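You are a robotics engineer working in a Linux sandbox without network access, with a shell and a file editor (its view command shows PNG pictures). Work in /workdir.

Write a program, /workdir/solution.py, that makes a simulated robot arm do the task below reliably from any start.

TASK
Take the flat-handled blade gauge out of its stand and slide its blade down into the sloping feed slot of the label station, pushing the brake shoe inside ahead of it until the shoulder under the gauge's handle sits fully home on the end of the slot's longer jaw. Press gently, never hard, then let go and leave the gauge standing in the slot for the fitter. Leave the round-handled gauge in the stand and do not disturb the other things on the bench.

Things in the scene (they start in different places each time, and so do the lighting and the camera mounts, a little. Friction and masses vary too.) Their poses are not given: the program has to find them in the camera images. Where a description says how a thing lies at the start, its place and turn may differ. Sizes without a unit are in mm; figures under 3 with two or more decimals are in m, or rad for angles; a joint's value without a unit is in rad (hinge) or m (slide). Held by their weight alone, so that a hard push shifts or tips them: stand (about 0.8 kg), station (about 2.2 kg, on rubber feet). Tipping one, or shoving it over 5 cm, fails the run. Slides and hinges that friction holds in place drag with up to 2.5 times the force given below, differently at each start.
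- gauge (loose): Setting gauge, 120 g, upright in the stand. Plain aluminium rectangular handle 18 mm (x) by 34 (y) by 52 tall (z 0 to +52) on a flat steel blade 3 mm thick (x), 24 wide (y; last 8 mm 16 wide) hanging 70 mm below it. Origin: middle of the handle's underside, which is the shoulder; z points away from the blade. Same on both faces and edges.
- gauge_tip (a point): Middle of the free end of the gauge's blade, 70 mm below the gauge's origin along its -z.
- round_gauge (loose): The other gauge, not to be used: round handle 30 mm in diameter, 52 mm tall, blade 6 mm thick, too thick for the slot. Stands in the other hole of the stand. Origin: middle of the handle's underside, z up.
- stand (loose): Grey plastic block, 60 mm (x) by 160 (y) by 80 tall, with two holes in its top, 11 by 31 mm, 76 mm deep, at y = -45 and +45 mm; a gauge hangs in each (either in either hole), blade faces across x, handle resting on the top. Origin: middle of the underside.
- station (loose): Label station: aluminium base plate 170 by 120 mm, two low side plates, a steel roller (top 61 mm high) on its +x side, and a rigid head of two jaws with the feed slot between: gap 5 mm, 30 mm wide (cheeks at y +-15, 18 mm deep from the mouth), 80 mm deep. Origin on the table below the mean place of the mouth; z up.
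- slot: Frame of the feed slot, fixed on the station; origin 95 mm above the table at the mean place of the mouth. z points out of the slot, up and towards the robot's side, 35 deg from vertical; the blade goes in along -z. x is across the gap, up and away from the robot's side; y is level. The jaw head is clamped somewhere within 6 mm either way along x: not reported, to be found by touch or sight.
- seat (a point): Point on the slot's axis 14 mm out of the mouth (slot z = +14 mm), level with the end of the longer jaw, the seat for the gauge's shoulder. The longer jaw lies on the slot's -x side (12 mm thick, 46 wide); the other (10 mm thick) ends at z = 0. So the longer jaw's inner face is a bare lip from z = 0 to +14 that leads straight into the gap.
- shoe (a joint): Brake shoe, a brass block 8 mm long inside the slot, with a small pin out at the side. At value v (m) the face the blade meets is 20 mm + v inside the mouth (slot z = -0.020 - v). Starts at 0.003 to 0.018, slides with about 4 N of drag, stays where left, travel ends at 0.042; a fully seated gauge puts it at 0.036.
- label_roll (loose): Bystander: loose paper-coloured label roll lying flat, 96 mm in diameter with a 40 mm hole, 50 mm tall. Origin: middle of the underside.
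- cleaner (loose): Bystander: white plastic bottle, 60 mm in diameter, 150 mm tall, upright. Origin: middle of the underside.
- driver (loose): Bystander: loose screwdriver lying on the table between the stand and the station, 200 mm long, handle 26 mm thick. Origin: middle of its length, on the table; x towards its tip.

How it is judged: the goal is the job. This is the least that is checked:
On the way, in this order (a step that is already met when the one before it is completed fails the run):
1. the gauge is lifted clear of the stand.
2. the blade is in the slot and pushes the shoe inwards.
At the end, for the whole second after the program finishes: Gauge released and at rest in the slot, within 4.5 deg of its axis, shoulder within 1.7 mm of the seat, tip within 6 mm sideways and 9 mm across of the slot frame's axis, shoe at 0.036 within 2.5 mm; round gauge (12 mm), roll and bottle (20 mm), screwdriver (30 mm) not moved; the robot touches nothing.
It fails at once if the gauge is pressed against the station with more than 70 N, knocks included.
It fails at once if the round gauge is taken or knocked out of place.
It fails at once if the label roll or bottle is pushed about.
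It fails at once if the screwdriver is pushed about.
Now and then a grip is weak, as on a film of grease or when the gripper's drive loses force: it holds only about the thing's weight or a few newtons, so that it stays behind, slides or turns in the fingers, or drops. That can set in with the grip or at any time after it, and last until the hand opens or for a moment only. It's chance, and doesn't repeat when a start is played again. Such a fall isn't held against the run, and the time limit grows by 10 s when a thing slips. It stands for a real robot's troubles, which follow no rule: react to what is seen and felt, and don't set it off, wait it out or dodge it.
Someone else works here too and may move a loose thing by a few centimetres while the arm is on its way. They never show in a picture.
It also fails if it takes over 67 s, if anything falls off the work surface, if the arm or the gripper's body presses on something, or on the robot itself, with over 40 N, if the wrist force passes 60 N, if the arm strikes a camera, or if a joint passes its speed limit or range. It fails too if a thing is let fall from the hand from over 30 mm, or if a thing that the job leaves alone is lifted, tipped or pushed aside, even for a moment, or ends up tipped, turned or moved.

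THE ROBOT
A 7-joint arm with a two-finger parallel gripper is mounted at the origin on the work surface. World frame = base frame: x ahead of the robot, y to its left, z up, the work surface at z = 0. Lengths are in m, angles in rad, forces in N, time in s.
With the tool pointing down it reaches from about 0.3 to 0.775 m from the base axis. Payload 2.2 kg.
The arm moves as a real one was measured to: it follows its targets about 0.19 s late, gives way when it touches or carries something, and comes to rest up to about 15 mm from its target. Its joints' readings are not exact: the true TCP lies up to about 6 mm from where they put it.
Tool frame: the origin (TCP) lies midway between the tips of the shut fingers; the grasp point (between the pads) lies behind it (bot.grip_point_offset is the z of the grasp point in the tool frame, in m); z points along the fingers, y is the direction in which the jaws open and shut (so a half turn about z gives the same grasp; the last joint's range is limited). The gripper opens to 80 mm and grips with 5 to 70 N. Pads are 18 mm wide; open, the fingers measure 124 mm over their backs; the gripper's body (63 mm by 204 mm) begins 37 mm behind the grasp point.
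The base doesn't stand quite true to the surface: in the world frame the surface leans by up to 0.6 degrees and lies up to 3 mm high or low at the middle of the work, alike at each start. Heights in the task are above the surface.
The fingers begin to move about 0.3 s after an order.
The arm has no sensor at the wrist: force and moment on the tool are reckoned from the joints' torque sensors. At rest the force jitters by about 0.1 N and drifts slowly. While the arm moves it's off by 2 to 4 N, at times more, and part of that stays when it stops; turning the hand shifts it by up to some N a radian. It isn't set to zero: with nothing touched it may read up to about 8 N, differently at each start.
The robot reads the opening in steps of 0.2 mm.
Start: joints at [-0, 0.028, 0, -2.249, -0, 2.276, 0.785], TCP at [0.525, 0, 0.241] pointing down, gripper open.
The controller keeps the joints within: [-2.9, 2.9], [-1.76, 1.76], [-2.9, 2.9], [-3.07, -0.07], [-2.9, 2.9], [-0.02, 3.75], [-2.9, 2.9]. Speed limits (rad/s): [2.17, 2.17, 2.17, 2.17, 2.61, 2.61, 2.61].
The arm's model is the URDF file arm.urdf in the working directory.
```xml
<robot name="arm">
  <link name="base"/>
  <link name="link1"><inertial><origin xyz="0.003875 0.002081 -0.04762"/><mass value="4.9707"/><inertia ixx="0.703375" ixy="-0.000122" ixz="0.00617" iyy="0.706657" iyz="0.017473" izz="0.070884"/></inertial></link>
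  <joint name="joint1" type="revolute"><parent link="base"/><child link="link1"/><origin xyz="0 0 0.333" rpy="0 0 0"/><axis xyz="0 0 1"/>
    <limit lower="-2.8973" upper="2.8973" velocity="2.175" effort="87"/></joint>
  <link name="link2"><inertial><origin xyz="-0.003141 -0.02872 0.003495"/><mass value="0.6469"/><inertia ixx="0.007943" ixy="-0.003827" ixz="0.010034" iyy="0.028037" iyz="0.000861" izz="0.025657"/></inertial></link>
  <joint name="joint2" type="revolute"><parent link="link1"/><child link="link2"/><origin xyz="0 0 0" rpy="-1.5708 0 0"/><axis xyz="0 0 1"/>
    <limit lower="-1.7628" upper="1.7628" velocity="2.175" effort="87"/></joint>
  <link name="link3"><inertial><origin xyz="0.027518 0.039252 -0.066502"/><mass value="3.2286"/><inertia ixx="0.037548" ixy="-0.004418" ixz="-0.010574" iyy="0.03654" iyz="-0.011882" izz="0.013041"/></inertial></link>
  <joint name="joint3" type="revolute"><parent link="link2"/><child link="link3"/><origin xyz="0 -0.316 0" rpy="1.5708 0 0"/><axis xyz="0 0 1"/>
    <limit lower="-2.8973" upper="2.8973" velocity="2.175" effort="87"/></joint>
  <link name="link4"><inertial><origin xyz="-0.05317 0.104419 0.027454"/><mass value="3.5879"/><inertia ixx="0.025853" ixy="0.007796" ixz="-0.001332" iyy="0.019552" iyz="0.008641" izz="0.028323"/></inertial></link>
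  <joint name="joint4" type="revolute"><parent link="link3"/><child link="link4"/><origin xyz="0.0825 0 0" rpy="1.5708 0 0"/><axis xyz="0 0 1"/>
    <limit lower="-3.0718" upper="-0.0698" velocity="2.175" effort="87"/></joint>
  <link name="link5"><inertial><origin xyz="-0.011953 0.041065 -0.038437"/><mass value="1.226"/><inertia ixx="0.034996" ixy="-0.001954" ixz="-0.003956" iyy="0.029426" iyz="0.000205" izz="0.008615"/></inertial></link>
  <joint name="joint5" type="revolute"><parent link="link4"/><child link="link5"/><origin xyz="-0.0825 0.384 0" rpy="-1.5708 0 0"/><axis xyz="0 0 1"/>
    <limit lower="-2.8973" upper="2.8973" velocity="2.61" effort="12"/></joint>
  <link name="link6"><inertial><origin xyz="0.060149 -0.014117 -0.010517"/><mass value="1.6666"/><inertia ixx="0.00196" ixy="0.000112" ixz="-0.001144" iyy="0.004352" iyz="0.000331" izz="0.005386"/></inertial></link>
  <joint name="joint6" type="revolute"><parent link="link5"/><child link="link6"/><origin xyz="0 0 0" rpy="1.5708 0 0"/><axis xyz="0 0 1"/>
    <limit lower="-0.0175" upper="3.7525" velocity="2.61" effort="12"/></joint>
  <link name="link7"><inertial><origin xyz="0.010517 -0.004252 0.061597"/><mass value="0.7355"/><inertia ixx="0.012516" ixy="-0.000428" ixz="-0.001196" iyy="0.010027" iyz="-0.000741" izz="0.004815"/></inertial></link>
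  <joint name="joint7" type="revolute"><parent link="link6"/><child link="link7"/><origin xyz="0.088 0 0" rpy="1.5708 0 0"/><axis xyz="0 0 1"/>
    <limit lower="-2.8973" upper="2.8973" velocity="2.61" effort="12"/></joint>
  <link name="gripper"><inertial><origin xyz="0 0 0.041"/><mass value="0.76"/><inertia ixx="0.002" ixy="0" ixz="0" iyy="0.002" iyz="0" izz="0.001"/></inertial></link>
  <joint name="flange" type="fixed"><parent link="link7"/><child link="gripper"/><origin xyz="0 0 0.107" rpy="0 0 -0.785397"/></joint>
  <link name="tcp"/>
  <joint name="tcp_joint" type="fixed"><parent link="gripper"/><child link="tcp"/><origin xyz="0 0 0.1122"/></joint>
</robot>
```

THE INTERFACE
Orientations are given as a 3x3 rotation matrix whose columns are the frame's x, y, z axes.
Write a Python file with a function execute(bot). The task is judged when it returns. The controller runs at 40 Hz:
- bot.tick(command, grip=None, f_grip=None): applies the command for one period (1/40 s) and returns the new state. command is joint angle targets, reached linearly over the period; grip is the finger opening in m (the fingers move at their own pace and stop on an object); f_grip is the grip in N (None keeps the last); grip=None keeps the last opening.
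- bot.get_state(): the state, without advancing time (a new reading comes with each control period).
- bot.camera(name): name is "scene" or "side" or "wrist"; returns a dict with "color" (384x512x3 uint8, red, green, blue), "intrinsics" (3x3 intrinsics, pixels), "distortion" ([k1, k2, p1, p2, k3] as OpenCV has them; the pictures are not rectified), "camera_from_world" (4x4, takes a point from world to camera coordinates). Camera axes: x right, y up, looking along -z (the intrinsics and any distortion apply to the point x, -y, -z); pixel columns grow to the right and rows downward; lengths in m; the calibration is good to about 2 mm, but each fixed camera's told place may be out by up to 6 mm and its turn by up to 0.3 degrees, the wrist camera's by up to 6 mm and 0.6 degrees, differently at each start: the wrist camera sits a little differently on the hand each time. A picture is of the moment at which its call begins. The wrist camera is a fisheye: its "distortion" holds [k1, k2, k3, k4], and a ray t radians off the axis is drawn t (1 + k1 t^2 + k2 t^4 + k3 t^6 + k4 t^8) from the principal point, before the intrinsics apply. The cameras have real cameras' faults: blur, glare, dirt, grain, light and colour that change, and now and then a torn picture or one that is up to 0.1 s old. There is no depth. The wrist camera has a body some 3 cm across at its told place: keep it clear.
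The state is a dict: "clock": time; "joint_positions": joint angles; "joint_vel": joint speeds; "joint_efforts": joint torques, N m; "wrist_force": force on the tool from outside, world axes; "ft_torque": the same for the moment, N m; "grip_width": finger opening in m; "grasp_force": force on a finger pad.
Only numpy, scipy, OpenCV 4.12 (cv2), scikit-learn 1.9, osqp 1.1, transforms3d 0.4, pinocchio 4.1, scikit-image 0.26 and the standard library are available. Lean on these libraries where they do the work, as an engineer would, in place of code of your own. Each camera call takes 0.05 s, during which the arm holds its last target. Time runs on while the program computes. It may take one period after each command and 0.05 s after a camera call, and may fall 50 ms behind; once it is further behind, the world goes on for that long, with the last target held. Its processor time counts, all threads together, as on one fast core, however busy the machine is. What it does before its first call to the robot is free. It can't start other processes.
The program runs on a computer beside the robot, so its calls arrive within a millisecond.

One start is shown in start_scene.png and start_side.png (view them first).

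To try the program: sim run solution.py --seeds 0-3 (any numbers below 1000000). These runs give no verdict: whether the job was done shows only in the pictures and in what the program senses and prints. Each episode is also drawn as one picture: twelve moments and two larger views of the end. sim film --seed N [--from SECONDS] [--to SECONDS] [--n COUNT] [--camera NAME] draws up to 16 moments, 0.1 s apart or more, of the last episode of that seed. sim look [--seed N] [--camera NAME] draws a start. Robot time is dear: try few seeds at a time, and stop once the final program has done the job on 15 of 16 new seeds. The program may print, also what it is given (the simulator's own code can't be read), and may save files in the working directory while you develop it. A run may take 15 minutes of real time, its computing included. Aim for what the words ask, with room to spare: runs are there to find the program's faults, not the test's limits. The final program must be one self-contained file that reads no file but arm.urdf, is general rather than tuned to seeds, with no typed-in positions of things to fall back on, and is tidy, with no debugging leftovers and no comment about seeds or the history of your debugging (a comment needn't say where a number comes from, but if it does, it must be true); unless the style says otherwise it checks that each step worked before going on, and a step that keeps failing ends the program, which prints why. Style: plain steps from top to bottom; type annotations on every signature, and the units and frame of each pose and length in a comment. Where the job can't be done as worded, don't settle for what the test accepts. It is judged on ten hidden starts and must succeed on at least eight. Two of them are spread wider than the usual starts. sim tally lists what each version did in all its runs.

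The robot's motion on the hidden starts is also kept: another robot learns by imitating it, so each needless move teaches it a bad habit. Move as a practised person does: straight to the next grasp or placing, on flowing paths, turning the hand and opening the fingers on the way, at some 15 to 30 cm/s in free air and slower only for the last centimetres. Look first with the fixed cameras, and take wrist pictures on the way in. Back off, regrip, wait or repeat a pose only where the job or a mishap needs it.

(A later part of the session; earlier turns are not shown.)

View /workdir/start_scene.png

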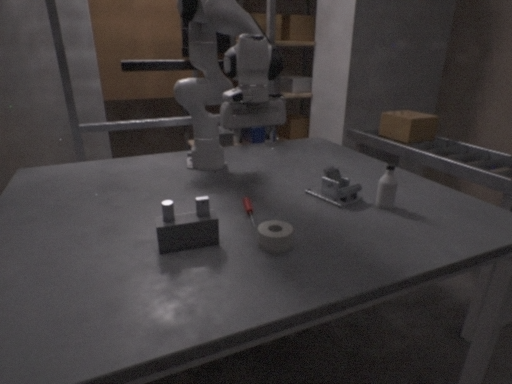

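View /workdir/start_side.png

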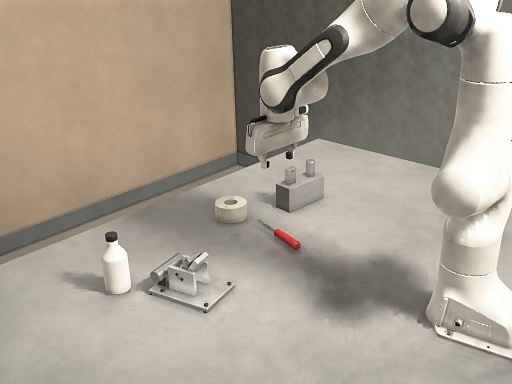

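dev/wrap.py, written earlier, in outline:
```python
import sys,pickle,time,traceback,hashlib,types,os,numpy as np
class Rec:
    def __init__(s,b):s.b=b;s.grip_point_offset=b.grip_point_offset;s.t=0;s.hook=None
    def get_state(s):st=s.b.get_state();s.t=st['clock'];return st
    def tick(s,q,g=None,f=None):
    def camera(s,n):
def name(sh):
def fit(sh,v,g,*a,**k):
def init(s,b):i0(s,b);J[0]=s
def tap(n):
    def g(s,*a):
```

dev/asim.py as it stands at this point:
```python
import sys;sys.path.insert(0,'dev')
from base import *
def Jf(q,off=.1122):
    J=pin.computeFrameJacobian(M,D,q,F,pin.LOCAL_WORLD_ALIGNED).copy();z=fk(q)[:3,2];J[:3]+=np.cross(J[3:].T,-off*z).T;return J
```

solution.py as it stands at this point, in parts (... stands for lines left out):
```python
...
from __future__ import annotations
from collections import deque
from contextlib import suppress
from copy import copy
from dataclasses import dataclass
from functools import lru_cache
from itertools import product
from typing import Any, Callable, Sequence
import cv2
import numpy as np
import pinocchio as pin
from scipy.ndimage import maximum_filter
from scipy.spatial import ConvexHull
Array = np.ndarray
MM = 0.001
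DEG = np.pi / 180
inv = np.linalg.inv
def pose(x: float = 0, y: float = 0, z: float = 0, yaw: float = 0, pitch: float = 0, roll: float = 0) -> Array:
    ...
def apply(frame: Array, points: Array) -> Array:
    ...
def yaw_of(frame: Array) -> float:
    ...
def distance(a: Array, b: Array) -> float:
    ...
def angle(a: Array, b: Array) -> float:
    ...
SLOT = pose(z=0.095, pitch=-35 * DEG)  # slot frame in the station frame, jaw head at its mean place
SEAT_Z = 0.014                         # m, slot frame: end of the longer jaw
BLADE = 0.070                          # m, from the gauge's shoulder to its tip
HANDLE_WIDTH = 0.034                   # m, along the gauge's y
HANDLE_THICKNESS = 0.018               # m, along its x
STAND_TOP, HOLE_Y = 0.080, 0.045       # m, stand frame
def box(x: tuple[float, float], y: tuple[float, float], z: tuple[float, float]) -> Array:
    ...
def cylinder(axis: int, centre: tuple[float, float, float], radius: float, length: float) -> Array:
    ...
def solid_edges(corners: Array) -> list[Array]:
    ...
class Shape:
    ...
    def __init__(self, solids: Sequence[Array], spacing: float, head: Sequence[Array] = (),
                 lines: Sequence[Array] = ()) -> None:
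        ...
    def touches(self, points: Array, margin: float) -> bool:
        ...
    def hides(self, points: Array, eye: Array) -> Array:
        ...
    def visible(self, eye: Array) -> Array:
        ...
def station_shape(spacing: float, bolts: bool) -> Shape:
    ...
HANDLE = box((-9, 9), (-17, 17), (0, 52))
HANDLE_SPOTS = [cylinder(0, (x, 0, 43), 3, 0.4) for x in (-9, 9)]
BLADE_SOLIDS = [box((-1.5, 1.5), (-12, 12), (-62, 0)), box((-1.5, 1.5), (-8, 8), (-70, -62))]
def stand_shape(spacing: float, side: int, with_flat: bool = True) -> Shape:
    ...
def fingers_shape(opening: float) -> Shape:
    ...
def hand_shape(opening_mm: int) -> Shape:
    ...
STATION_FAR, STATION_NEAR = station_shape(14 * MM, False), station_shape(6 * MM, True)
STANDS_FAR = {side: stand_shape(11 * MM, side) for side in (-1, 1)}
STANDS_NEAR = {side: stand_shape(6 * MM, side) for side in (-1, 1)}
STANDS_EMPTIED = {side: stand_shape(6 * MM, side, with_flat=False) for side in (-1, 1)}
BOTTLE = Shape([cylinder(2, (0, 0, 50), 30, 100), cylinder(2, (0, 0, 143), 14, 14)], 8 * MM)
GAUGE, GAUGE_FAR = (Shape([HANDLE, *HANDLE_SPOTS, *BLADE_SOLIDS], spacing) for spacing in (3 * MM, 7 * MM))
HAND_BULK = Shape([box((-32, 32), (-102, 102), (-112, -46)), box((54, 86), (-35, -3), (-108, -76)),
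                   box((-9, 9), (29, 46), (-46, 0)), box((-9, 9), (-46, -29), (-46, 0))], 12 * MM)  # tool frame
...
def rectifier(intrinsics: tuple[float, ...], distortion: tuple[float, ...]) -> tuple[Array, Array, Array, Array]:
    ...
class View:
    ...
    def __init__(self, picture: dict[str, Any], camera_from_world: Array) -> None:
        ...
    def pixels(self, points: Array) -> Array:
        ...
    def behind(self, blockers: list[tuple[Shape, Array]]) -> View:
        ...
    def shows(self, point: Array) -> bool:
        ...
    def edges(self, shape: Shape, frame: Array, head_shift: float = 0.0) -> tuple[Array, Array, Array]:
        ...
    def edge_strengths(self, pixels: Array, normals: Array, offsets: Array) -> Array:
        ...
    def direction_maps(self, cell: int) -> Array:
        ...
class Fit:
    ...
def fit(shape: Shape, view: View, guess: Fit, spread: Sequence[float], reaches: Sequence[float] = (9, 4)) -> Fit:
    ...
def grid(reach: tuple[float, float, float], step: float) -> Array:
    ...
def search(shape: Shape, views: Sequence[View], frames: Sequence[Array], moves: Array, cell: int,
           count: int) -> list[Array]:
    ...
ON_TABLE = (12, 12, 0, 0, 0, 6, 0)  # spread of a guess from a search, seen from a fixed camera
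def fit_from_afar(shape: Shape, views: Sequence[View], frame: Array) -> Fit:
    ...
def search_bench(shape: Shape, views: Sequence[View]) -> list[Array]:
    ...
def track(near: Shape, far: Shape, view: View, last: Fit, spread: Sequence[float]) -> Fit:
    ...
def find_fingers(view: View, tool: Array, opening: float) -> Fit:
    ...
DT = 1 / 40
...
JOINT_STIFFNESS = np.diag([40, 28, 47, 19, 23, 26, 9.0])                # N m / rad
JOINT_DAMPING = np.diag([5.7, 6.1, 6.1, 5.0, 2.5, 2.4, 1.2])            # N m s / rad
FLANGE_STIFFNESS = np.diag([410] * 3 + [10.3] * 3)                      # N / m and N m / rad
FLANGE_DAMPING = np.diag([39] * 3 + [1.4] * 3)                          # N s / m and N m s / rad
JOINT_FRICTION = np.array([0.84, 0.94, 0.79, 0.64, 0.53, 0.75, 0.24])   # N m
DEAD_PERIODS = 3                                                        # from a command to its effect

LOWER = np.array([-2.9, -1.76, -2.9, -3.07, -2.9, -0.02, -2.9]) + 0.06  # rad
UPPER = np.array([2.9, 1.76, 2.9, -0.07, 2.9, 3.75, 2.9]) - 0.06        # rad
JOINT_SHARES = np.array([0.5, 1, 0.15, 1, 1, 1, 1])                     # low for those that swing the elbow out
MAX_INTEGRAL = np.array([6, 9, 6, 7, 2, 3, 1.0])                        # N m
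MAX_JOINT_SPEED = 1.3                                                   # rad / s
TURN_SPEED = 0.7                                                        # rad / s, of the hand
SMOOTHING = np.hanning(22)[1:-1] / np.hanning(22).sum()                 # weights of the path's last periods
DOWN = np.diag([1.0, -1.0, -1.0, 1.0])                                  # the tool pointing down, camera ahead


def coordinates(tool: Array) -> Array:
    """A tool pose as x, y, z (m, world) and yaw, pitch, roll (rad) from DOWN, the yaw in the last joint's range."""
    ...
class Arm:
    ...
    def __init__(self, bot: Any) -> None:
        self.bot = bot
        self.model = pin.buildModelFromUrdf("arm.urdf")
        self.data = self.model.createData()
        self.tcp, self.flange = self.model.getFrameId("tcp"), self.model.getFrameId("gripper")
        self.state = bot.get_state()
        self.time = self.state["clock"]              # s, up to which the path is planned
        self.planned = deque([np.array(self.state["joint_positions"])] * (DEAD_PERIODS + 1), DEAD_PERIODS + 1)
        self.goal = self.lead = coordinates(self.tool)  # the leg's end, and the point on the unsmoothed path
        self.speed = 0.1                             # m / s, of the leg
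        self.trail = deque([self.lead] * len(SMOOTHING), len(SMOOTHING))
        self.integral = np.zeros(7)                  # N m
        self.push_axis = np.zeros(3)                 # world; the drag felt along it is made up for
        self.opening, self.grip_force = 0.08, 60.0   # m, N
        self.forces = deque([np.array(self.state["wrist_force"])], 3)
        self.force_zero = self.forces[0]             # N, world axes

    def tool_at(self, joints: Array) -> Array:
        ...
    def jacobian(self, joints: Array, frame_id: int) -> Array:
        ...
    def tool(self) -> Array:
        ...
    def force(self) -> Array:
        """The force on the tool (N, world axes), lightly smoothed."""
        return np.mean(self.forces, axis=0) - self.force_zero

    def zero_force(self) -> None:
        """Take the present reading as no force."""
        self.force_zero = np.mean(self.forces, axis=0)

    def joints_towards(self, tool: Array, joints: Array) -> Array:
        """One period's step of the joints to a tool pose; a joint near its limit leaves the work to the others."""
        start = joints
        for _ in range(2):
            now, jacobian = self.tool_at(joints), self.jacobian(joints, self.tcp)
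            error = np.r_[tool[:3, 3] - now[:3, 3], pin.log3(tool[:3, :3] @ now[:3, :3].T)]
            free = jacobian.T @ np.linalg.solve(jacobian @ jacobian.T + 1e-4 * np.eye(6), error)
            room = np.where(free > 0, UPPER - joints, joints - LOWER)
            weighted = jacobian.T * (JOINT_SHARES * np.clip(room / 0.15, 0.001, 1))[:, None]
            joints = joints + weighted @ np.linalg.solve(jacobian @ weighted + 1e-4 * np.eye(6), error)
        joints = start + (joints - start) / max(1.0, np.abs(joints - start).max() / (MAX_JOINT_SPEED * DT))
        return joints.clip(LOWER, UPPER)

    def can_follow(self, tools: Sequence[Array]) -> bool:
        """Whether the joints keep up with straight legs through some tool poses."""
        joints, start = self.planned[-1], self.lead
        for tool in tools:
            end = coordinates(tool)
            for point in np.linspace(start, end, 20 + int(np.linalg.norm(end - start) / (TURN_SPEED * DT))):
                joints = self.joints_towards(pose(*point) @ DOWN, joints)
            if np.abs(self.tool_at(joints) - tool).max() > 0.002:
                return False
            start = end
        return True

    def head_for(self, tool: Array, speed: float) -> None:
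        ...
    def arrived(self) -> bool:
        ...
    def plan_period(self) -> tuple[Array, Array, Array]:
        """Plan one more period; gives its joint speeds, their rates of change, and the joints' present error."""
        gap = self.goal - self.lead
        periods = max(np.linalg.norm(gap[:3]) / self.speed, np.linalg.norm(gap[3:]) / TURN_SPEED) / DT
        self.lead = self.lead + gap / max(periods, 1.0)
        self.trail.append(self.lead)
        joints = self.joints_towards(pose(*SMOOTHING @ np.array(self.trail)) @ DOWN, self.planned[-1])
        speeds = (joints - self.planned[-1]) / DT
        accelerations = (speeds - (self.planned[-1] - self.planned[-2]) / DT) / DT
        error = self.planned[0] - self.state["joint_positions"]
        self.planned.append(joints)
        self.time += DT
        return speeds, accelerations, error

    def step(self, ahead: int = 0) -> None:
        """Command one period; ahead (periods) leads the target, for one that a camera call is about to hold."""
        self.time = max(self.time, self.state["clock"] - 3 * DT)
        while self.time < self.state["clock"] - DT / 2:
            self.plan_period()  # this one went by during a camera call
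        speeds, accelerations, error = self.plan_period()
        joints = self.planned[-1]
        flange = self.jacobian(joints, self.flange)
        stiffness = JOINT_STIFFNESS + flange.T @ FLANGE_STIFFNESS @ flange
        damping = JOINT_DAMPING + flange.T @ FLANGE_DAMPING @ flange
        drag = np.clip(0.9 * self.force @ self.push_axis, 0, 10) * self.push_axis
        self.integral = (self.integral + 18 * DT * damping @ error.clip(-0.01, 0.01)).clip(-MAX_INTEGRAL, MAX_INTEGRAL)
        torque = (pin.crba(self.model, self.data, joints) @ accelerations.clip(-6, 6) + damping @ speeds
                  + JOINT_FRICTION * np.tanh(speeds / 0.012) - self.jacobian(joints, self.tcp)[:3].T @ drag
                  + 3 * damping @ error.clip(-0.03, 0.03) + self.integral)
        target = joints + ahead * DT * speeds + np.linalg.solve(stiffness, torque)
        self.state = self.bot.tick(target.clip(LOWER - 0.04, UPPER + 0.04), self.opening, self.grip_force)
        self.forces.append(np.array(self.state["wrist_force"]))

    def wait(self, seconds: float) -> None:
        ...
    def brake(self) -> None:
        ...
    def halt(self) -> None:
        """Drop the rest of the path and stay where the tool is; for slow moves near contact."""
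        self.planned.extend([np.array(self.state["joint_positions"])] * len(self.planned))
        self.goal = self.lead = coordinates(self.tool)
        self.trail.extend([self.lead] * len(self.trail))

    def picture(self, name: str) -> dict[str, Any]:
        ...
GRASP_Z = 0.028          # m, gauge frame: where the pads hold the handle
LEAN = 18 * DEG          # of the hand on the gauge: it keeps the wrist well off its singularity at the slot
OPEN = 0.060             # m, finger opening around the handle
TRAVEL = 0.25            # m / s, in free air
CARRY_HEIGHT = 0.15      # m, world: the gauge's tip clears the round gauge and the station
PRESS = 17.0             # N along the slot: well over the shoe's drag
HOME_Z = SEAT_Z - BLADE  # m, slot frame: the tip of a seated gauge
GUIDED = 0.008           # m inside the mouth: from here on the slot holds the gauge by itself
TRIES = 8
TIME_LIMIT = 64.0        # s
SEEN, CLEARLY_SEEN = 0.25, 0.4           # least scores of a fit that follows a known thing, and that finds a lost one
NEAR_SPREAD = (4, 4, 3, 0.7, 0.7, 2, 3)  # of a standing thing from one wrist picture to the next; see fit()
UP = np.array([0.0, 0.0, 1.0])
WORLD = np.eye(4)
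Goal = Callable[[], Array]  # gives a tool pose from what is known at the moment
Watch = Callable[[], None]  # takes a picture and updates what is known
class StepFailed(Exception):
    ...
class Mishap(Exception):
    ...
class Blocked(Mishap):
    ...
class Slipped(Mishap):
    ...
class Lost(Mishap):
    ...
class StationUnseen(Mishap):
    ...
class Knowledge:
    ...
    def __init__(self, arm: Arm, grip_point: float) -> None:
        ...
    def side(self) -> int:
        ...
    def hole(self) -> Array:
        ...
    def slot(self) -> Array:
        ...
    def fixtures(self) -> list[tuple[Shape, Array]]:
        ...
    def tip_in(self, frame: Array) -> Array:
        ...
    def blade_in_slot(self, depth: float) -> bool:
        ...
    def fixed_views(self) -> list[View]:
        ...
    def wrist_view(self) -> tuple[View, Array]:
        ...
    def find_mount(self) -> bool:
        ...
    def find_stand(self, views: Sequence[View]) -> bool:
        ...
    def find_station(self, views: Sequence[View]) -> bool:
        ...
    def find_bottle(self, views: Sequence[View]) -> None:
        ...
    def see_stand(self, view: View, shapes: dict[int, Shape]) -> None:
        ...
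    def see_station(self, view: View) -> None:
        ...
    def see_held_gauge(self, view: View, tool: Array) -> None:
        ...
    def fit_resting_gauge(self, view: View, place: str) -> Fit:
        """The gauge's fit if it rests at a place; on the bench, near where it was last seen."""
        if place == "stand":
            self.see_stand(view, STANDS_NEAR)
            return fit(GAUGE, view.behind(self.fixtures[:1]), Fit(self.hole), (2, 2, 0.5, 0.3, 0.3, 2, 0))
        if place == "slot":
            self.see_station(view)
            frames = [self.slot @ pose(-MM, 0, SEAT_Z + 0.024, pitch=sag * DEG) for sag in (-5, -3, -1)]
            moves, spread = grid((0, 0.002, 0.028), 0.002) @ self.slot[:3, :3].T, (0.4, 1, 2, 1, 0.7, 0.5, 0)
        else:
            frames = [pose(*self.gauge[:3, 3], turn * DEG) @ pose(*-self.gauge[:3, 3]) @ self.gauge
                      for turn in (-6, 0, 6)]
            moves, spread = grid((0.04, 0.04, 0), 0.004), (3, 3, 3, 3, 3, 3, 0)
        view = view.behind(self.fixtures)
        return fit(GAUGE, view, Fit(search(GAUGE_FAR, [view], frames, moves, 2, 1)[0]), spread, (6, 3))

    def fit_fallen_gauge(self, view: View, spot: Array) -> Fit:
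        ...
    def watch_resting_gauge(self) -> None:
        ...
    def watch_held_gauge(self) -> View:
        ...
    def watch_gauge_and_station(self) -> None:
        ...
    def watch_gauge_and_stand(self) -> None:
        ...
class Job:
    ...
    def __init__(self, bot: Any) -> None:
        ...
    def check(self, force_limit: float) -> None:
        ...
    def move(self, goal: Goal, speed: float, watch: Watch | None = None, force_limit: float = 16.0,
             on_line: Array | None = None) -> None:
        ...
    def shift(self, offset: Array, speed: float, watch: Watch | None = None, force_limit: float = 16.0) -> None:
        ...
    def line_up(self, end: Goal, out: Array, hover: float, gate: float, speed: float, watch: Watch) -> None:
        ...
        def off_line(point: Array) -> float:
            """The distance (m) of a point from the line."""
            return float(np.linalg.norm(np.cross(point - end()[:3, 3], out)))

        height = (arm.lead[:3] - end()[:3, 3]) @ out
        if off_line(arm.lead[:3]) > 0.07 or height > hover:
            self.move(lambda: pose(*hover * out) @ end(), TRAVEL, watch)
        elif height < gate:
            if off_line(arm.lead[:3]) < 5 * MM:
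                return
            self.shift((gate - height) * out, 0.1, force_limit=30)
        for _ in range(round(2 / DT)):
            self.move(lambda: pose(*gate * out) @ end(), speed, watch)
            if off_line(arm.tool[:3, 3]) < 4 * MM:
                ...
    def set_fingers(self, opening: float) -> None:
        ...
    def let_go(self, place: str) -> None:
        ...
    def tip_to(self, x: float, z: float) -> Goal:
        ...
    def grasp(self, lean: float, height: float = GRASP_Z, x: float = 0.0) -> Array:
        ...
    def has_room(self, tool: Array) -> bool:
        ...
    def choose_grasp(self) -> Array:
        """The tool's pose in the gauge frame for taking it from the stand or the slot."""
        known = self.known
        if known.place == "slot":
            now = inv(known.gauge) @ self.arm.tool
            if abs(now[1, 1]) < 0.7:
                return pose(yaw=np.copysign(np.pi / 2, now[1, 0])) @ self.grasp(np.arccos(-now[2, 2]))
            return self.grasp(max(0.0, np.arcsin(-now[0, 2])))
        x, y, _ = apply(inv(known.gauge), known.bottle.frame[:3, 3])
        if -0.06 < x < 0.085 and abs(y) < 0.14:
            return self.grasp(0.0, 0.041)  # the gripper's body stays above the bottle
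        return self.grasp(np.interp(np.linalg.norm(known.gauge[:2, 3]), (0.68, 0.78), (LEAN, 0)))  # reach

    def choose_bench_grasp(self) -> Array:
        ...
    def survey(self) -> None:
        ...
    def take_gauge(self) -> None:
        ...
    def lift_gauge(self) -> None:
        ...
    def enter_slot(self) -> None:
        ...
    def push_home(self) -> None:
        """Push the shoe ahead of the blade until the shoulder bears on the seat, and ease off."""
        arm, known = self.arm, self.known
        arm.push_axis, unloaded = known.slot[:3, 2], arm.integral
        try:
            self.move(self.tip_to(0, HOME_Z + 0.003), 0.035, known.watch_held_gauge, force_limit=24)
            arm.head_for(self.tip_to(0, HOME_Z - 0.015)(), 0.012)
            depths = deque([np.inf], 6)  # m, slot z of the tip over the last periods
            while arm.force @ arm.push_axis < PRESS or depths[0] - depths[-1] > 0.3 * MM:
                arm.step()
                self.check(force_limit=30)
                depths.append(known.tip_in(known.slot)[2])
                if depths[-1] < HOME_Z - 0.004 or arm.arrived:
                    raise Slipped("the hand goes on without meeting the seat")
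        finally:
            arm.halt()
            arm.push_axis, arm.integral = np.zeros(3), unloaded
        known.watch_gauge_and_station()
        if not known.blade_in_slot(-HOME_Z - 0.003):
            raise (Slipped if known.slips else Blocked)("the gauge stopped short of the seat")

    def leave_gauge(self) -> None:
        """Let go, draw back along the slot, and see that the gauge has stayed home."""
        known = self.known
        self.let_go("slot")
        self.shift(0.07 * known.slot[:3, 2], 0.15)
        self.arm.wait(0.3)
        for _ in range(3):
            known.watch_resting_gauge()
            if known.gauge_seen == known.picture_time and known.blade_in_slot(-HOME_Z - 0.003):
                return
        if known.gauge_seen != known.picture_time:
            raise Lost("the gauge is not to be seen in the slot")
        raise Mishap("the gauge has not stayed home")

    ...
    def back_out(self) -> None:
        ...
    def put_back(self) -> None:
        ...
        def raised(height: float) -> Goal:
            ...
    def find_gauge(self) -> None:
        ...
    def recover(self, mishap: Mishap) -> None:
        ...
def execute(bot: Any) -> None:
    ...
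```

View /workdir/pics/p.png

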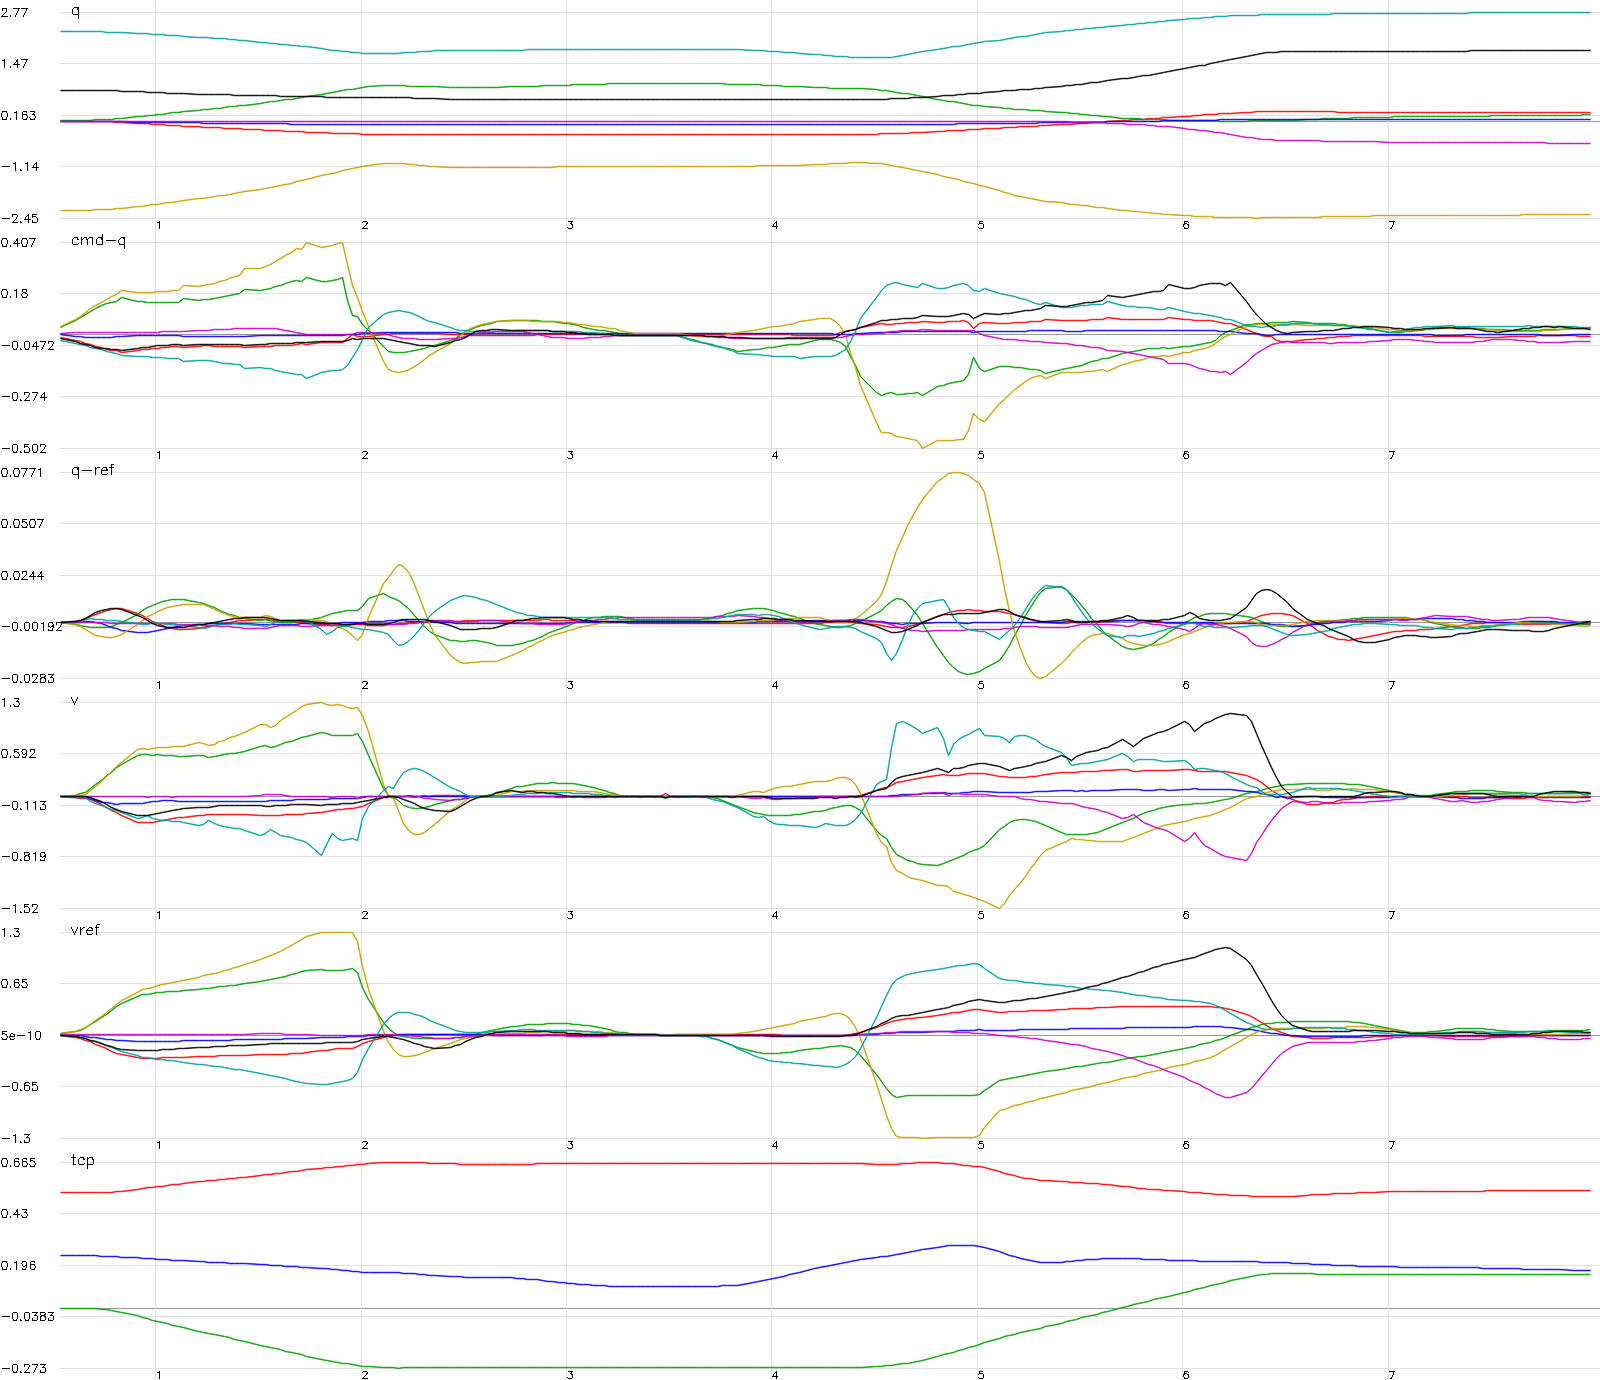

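```bash
cd /workdir; cat > dev/ed.py <<'E'
def sub(*pairs,f='solution.py'):
    s=open(f).read()
    for a,b in zip(pairs[::2],pairs[1::2]):
        assert s.count(a)==1,(s.count(a),a)
        s=s.replace(a,b)
    open(f,'w').write(s)
E
rm dev/p[123]_*.py; python3 - <<'E'
import sys;sys.path.insert(0,'dev')
from ed import sub
sub('''MAX_JOINT_SPEED = 1.3                                                   # rad / s
''','''EASY_JOINT_SPEED, MAX_JOINT_SPEED = 0.85, 1.2                           # rad / s: the path slows down; never passed
''',
'''        self.speed = 0.1  ''','''        self.lead_joints = self.planned[-1]          # rad, at that point
        self.speed = 0.1  ''',
'''    def joints_towards(self, tool: Array, joints: Array) -> Array:
        """One period's step of the joints to a tool pose; a joint near its limit leaves the work to the others."""
''','''    def joints_towards(self, tool: Array, joints: Array, speed: float = MAX_JOINT_SPEED) -> tuple[Array, float]:
        """The joints one period nearer to a tool pose, and the share of the way that their speed (rad/s) allowed.

        A joint near its limit leaves the work to the others.
        """
''',
'''        joints = start + (joints - start) / max(1.0, np.abs(joints - start).max() / (MAX_JOINT_SPEED * DT))
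        return joints.clip(LOWER, UPPER)''','''        share = 1 / max(1.0, np.abs(joints - start).max() / (speed * DT))
        return (start + share * (joints - start)).clip(LOWER, UPPER), share''',
'''20 + int(np.linalg.norm(end - start) / (TURN_SPEED * DT))):
                joints = self.joints_towards(''','''60 + int(np.linalg.norm(end - start) / (TURN_SPEED * DT))):
                joints, _ = self.joints_towards(''',
'''        self.lead = self.lead + gap / max(periods, 1.0)
        self.trail.append(self.lead)
        joints = self''','''        stride = gap / max(periods, 1.0)
        ahead = pose(*self.lead + stride) @ DOWN
        self.lead_joints, share = self.joints_towards(ahead, self.lead_joints, EASY_JOINT_SPEED)
        self.lead = self.lead + max(share, 0.2) * stride
        self.trail.append(self.lead)
        joints, _ = self''',
'''        self.goal = self.lead = coordinates(self.tool)
''','''        self.goal = self.lead = coordinates(self.tool)
        self.lead_joints = self.planned[-1]
''',
'0.9 * self.force @','0.75 * self.force @',
'off_line(arm.tool[:3, 3]) < 4 * MM','off_line(arm.tool[:3, 3]) < 8 * MM',
'(0.68, 0.78)','(0.66, 0.77)',
'HOME_Z + 0.003), 0.035','HOME_Z + 0.005), 0.03',
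'0.015)(), 0.012)','0.015)(), 0.015)',
'self.arm.wait(0.3)','self.arm.wait(0.5)',
'''            frames = [self.slot @ pose(-MM, 0, SEAT_Z + 0.024, pitch=sag * DEG) for sag in (-5, -3, -1)]
            moves, spread = grid((0, 0.002, 0.028), 0.002) @ self.slot[:3, :3].T, (0.4, 1, 2, 1, 0.7, 0.5, 0)
''','''            frames = [self.slot @ pose(-MM, 0, SEAT_Z + out, pitch=-2 * MM / (BLADE - out) * (out > 0))
                      for out in np.arange(-0.002, 0.05, 0.002)]  # short of the seat it sags by the gap's play
            moves, spread = grid((0, 0.003, 0), 0.001) @ self.slot[:3, :3].T, (0.4, 1, 1.5, 1, 0.5, 0.5, 0)
''')
E
cat > dev/inject.py <<'E'
import sys;sys.path.insert(0,'dev')
import wrap,numpy as np
def make(when,act,dur):
    st={}
    def hook(b,j,g,f):
        if 't' not in st and j.known.held is not None and when(j):st['t']=b.t;print(f'[{b.t:.1f}] INJECT')
        if 't' in st and not st.get('over'):
            if g>0 or b.t>st['t']+dur:st['over']=1
            else:return act(g,f)
        return g,f
    return hook
def frac(j):
    k=j.known;p=k.tip_in(np.eye(4))[:2];a,b=k.hole[:2,3],k.slot[:2,3];return (p-a)@(b-a)/((b-a)@(b-a))
drop=lambda g,f:(.04,f)
weak=lambda g,f:(g,5.)
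E
mk(){ printf "import sys;sys.path.insert(0,'dev')\nfrom inject import *\ndef execute(bot):wrap.execute(bot,make($2))\n" > dev/i_$1.py; }
mk drop 'lambda j:frac(j)>.12,drop,.4'; mk weak 'lambda j:frac(j)>.1,weak,99'; mk stay 'lambda j:True,drop,.5'; mk slot 'lambda j:j.known.blade_in_slot(.015),drop,.6'
sim run dev/i_drop.py --seeds 4-7 | grep -v drawn; sim run dev/i_weak.py --seeds 8;sim run dev/i_stay.py --seeds 9;sim run dev/i_slot.py --seeds 10
```

```text
seed 4: ran (29.39 s, 1.82 s of it while the program computed)
  peaks (forces smoothed over 0.04 s; joint_speed as a share of its limit): {'wrist_N': 3.07, 'joint_speed': 0.46}
  printed:
    [4.9] INJECT
    [5.7] Mishap: the gauge is slipping in the fingers.
    [5.8] Mishap: the gauge left the fingers.
    [7.6] find_gauge bench
    [11.4] Mishap: the fingers did not close on the flat handle.
    [14.7] find_gauge bench
    [18.5] Mishap: the fingers did not close on the flat handle.
    [21.8] find_gauge bench
    [24.9] Mishap: the aim has shifted.
    [25.4] Mishap: the aim has shifted.
    [25.7] Mishap: the aim has shifted.
    [27.5] Mishap: the fingers did not close on the flat handle.
    [28.1] Stopped: 8 tries failed, the last because the fingers did not close on the flat handle.
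    log 35cf
seed 5: ran (9.65 s, 0.62 s of it while the program computed)
  peaks (forces smoothed over 0.04 s; joint_speed as a share of its limit): {'wrist_N': 2.5, 'joint_speed': 0.46}
  printed:
    [4.6] INJECT
    [5.5] Mishap: the gauge is slipping in the fingers.
    [5.5] Mishap: the gauge left the fingers.
    [7.5] find_gauge bench
    [8.3] Stopped: the gauge has fallen where the hand cannot take it.
    log 6006
seed 6: ran (9.68 s, 0.71 s of it while the program computed)
  peaks (forces smoothed over 0.04 s; joint_speed as a share of its limit): {'wrist_N': 2.71, 'joint_speed': 0.45}
  printed:
    [4.8] INJECT
    [5.6] Mishap: the gauge is slipping in the fingers.
    [5.7] Mishap: the gauge left the fingers.
    [7.4] find_gauge bench
    [8.4] Stopped: the gauge has fallen where the hand cannot take it.
    log 2f02
seed 7: ran (18.81 s, 0.78 s of it while the program computed)
  peaks (forces smoothed over 0.04 s; joint_speed as a share of its limit): {'wrist_N': 12.93, 'joint_speed': 0.45}
  printed:
    [4.0] INJECT
    [4.7] Mishap: the gauge is slipping in the fingers.
    [4.9] Mishap: the gauge left the fingers.
    [6.5] find_gauge bench
    [10.6] Mishap: the aim has shifted.
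    [12.2] Mishap: the fingers did not close on the flat handle.
    [16.7] find_gauge bench
    [17.5] Stopped: the gauge has fallen where the hand cannot take it.
    log ceca
4 run
seed 8: ran (20.11 s, 0.31 s of it while the program computed)
  peaks (forces smoothed over 0.04 s; joint_speed as a share of its limit): {'wrist_N': 16.95, 'joint_speed': 0.44}; upsets: ['station was moved 16 mm at 12.9 s']
  printed:
    [4.0] INJECT
    [4.4] Mishap: the gauge is slipping in the fingers.
    [8.3] put_back stand
    [13.1] Mishap: the aim has shifted.
    [17.2] push_home shoulder [ 0.2  0.9 14. ] rpy [ 0.  -0.1  0.3] slips 1
    [18.8] leave_gauge shoulder [-1.4  0.8 14.3] rpy [-0.  0.  0.] slips 1
    [18.8] The gauge stands seated in the slot.
    log 4c6a
seed 8 drawn, picture: /workdir/pics/film_32_8.png
1 run
seed 9: ran (20.56 s, 0.23 s of it while the program computed)
  peaks (forces smoothed over 0.04 s; joint_speed as a share of its limit): {'wrist_N': 10.9, 'joint_speed': 0.4}; upsets: ['station was moved 22 mm at 9.1 s']
  printed:
    [2.5] INJECT
    [3.3] Mishap: the gauge is slipping in the fingers.
    [3.6] Mishap: the gauge left the fingers.
    [4.5] find_gauge stand
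    [9.5] Mishap: the aim has shifted.
    [11.4] Mishap: the way is blocked.
    [13.4] Mishap: the way is blocked.
    [15.2] Mishap: the way is blocked.
    [16.9] Mishap: the way is blocked.
    [18.7] Mishap: the way is blocked.
    [19.3] Stopped: 8 tries failed, the last because the way is blocked.
    log 6530
seed 9 drawn, picture: /workdir/pics/film_33_9.png
1 run
seed 10: ran (16.29 s, 0.37 s of it while the program computed)
  peaks (forces smoothed over 0.04 s; joint_speed as a share of its limit): {'wrist_N': 18.4, 'joint_speed': 0.36}
  printed:
    [9.4] INJECT
    [10.2] Mishap: the gauge is slipping in the fingers.
    [13.4] push_home shoulder [ 0.   0.9 14. ] rpy [-0.   0.4  0.2] slips 1
    [14.9] leave_gauge shoulder [-1.2  0.8 14.3] rpy [ 0.2  0.2 -0. ] slips 1
    [14.9] The gauge stands seated in the slot.
    log dc91
seed 10 drawn, picture: /workdir/pics/film_34_10.png
1 run
```

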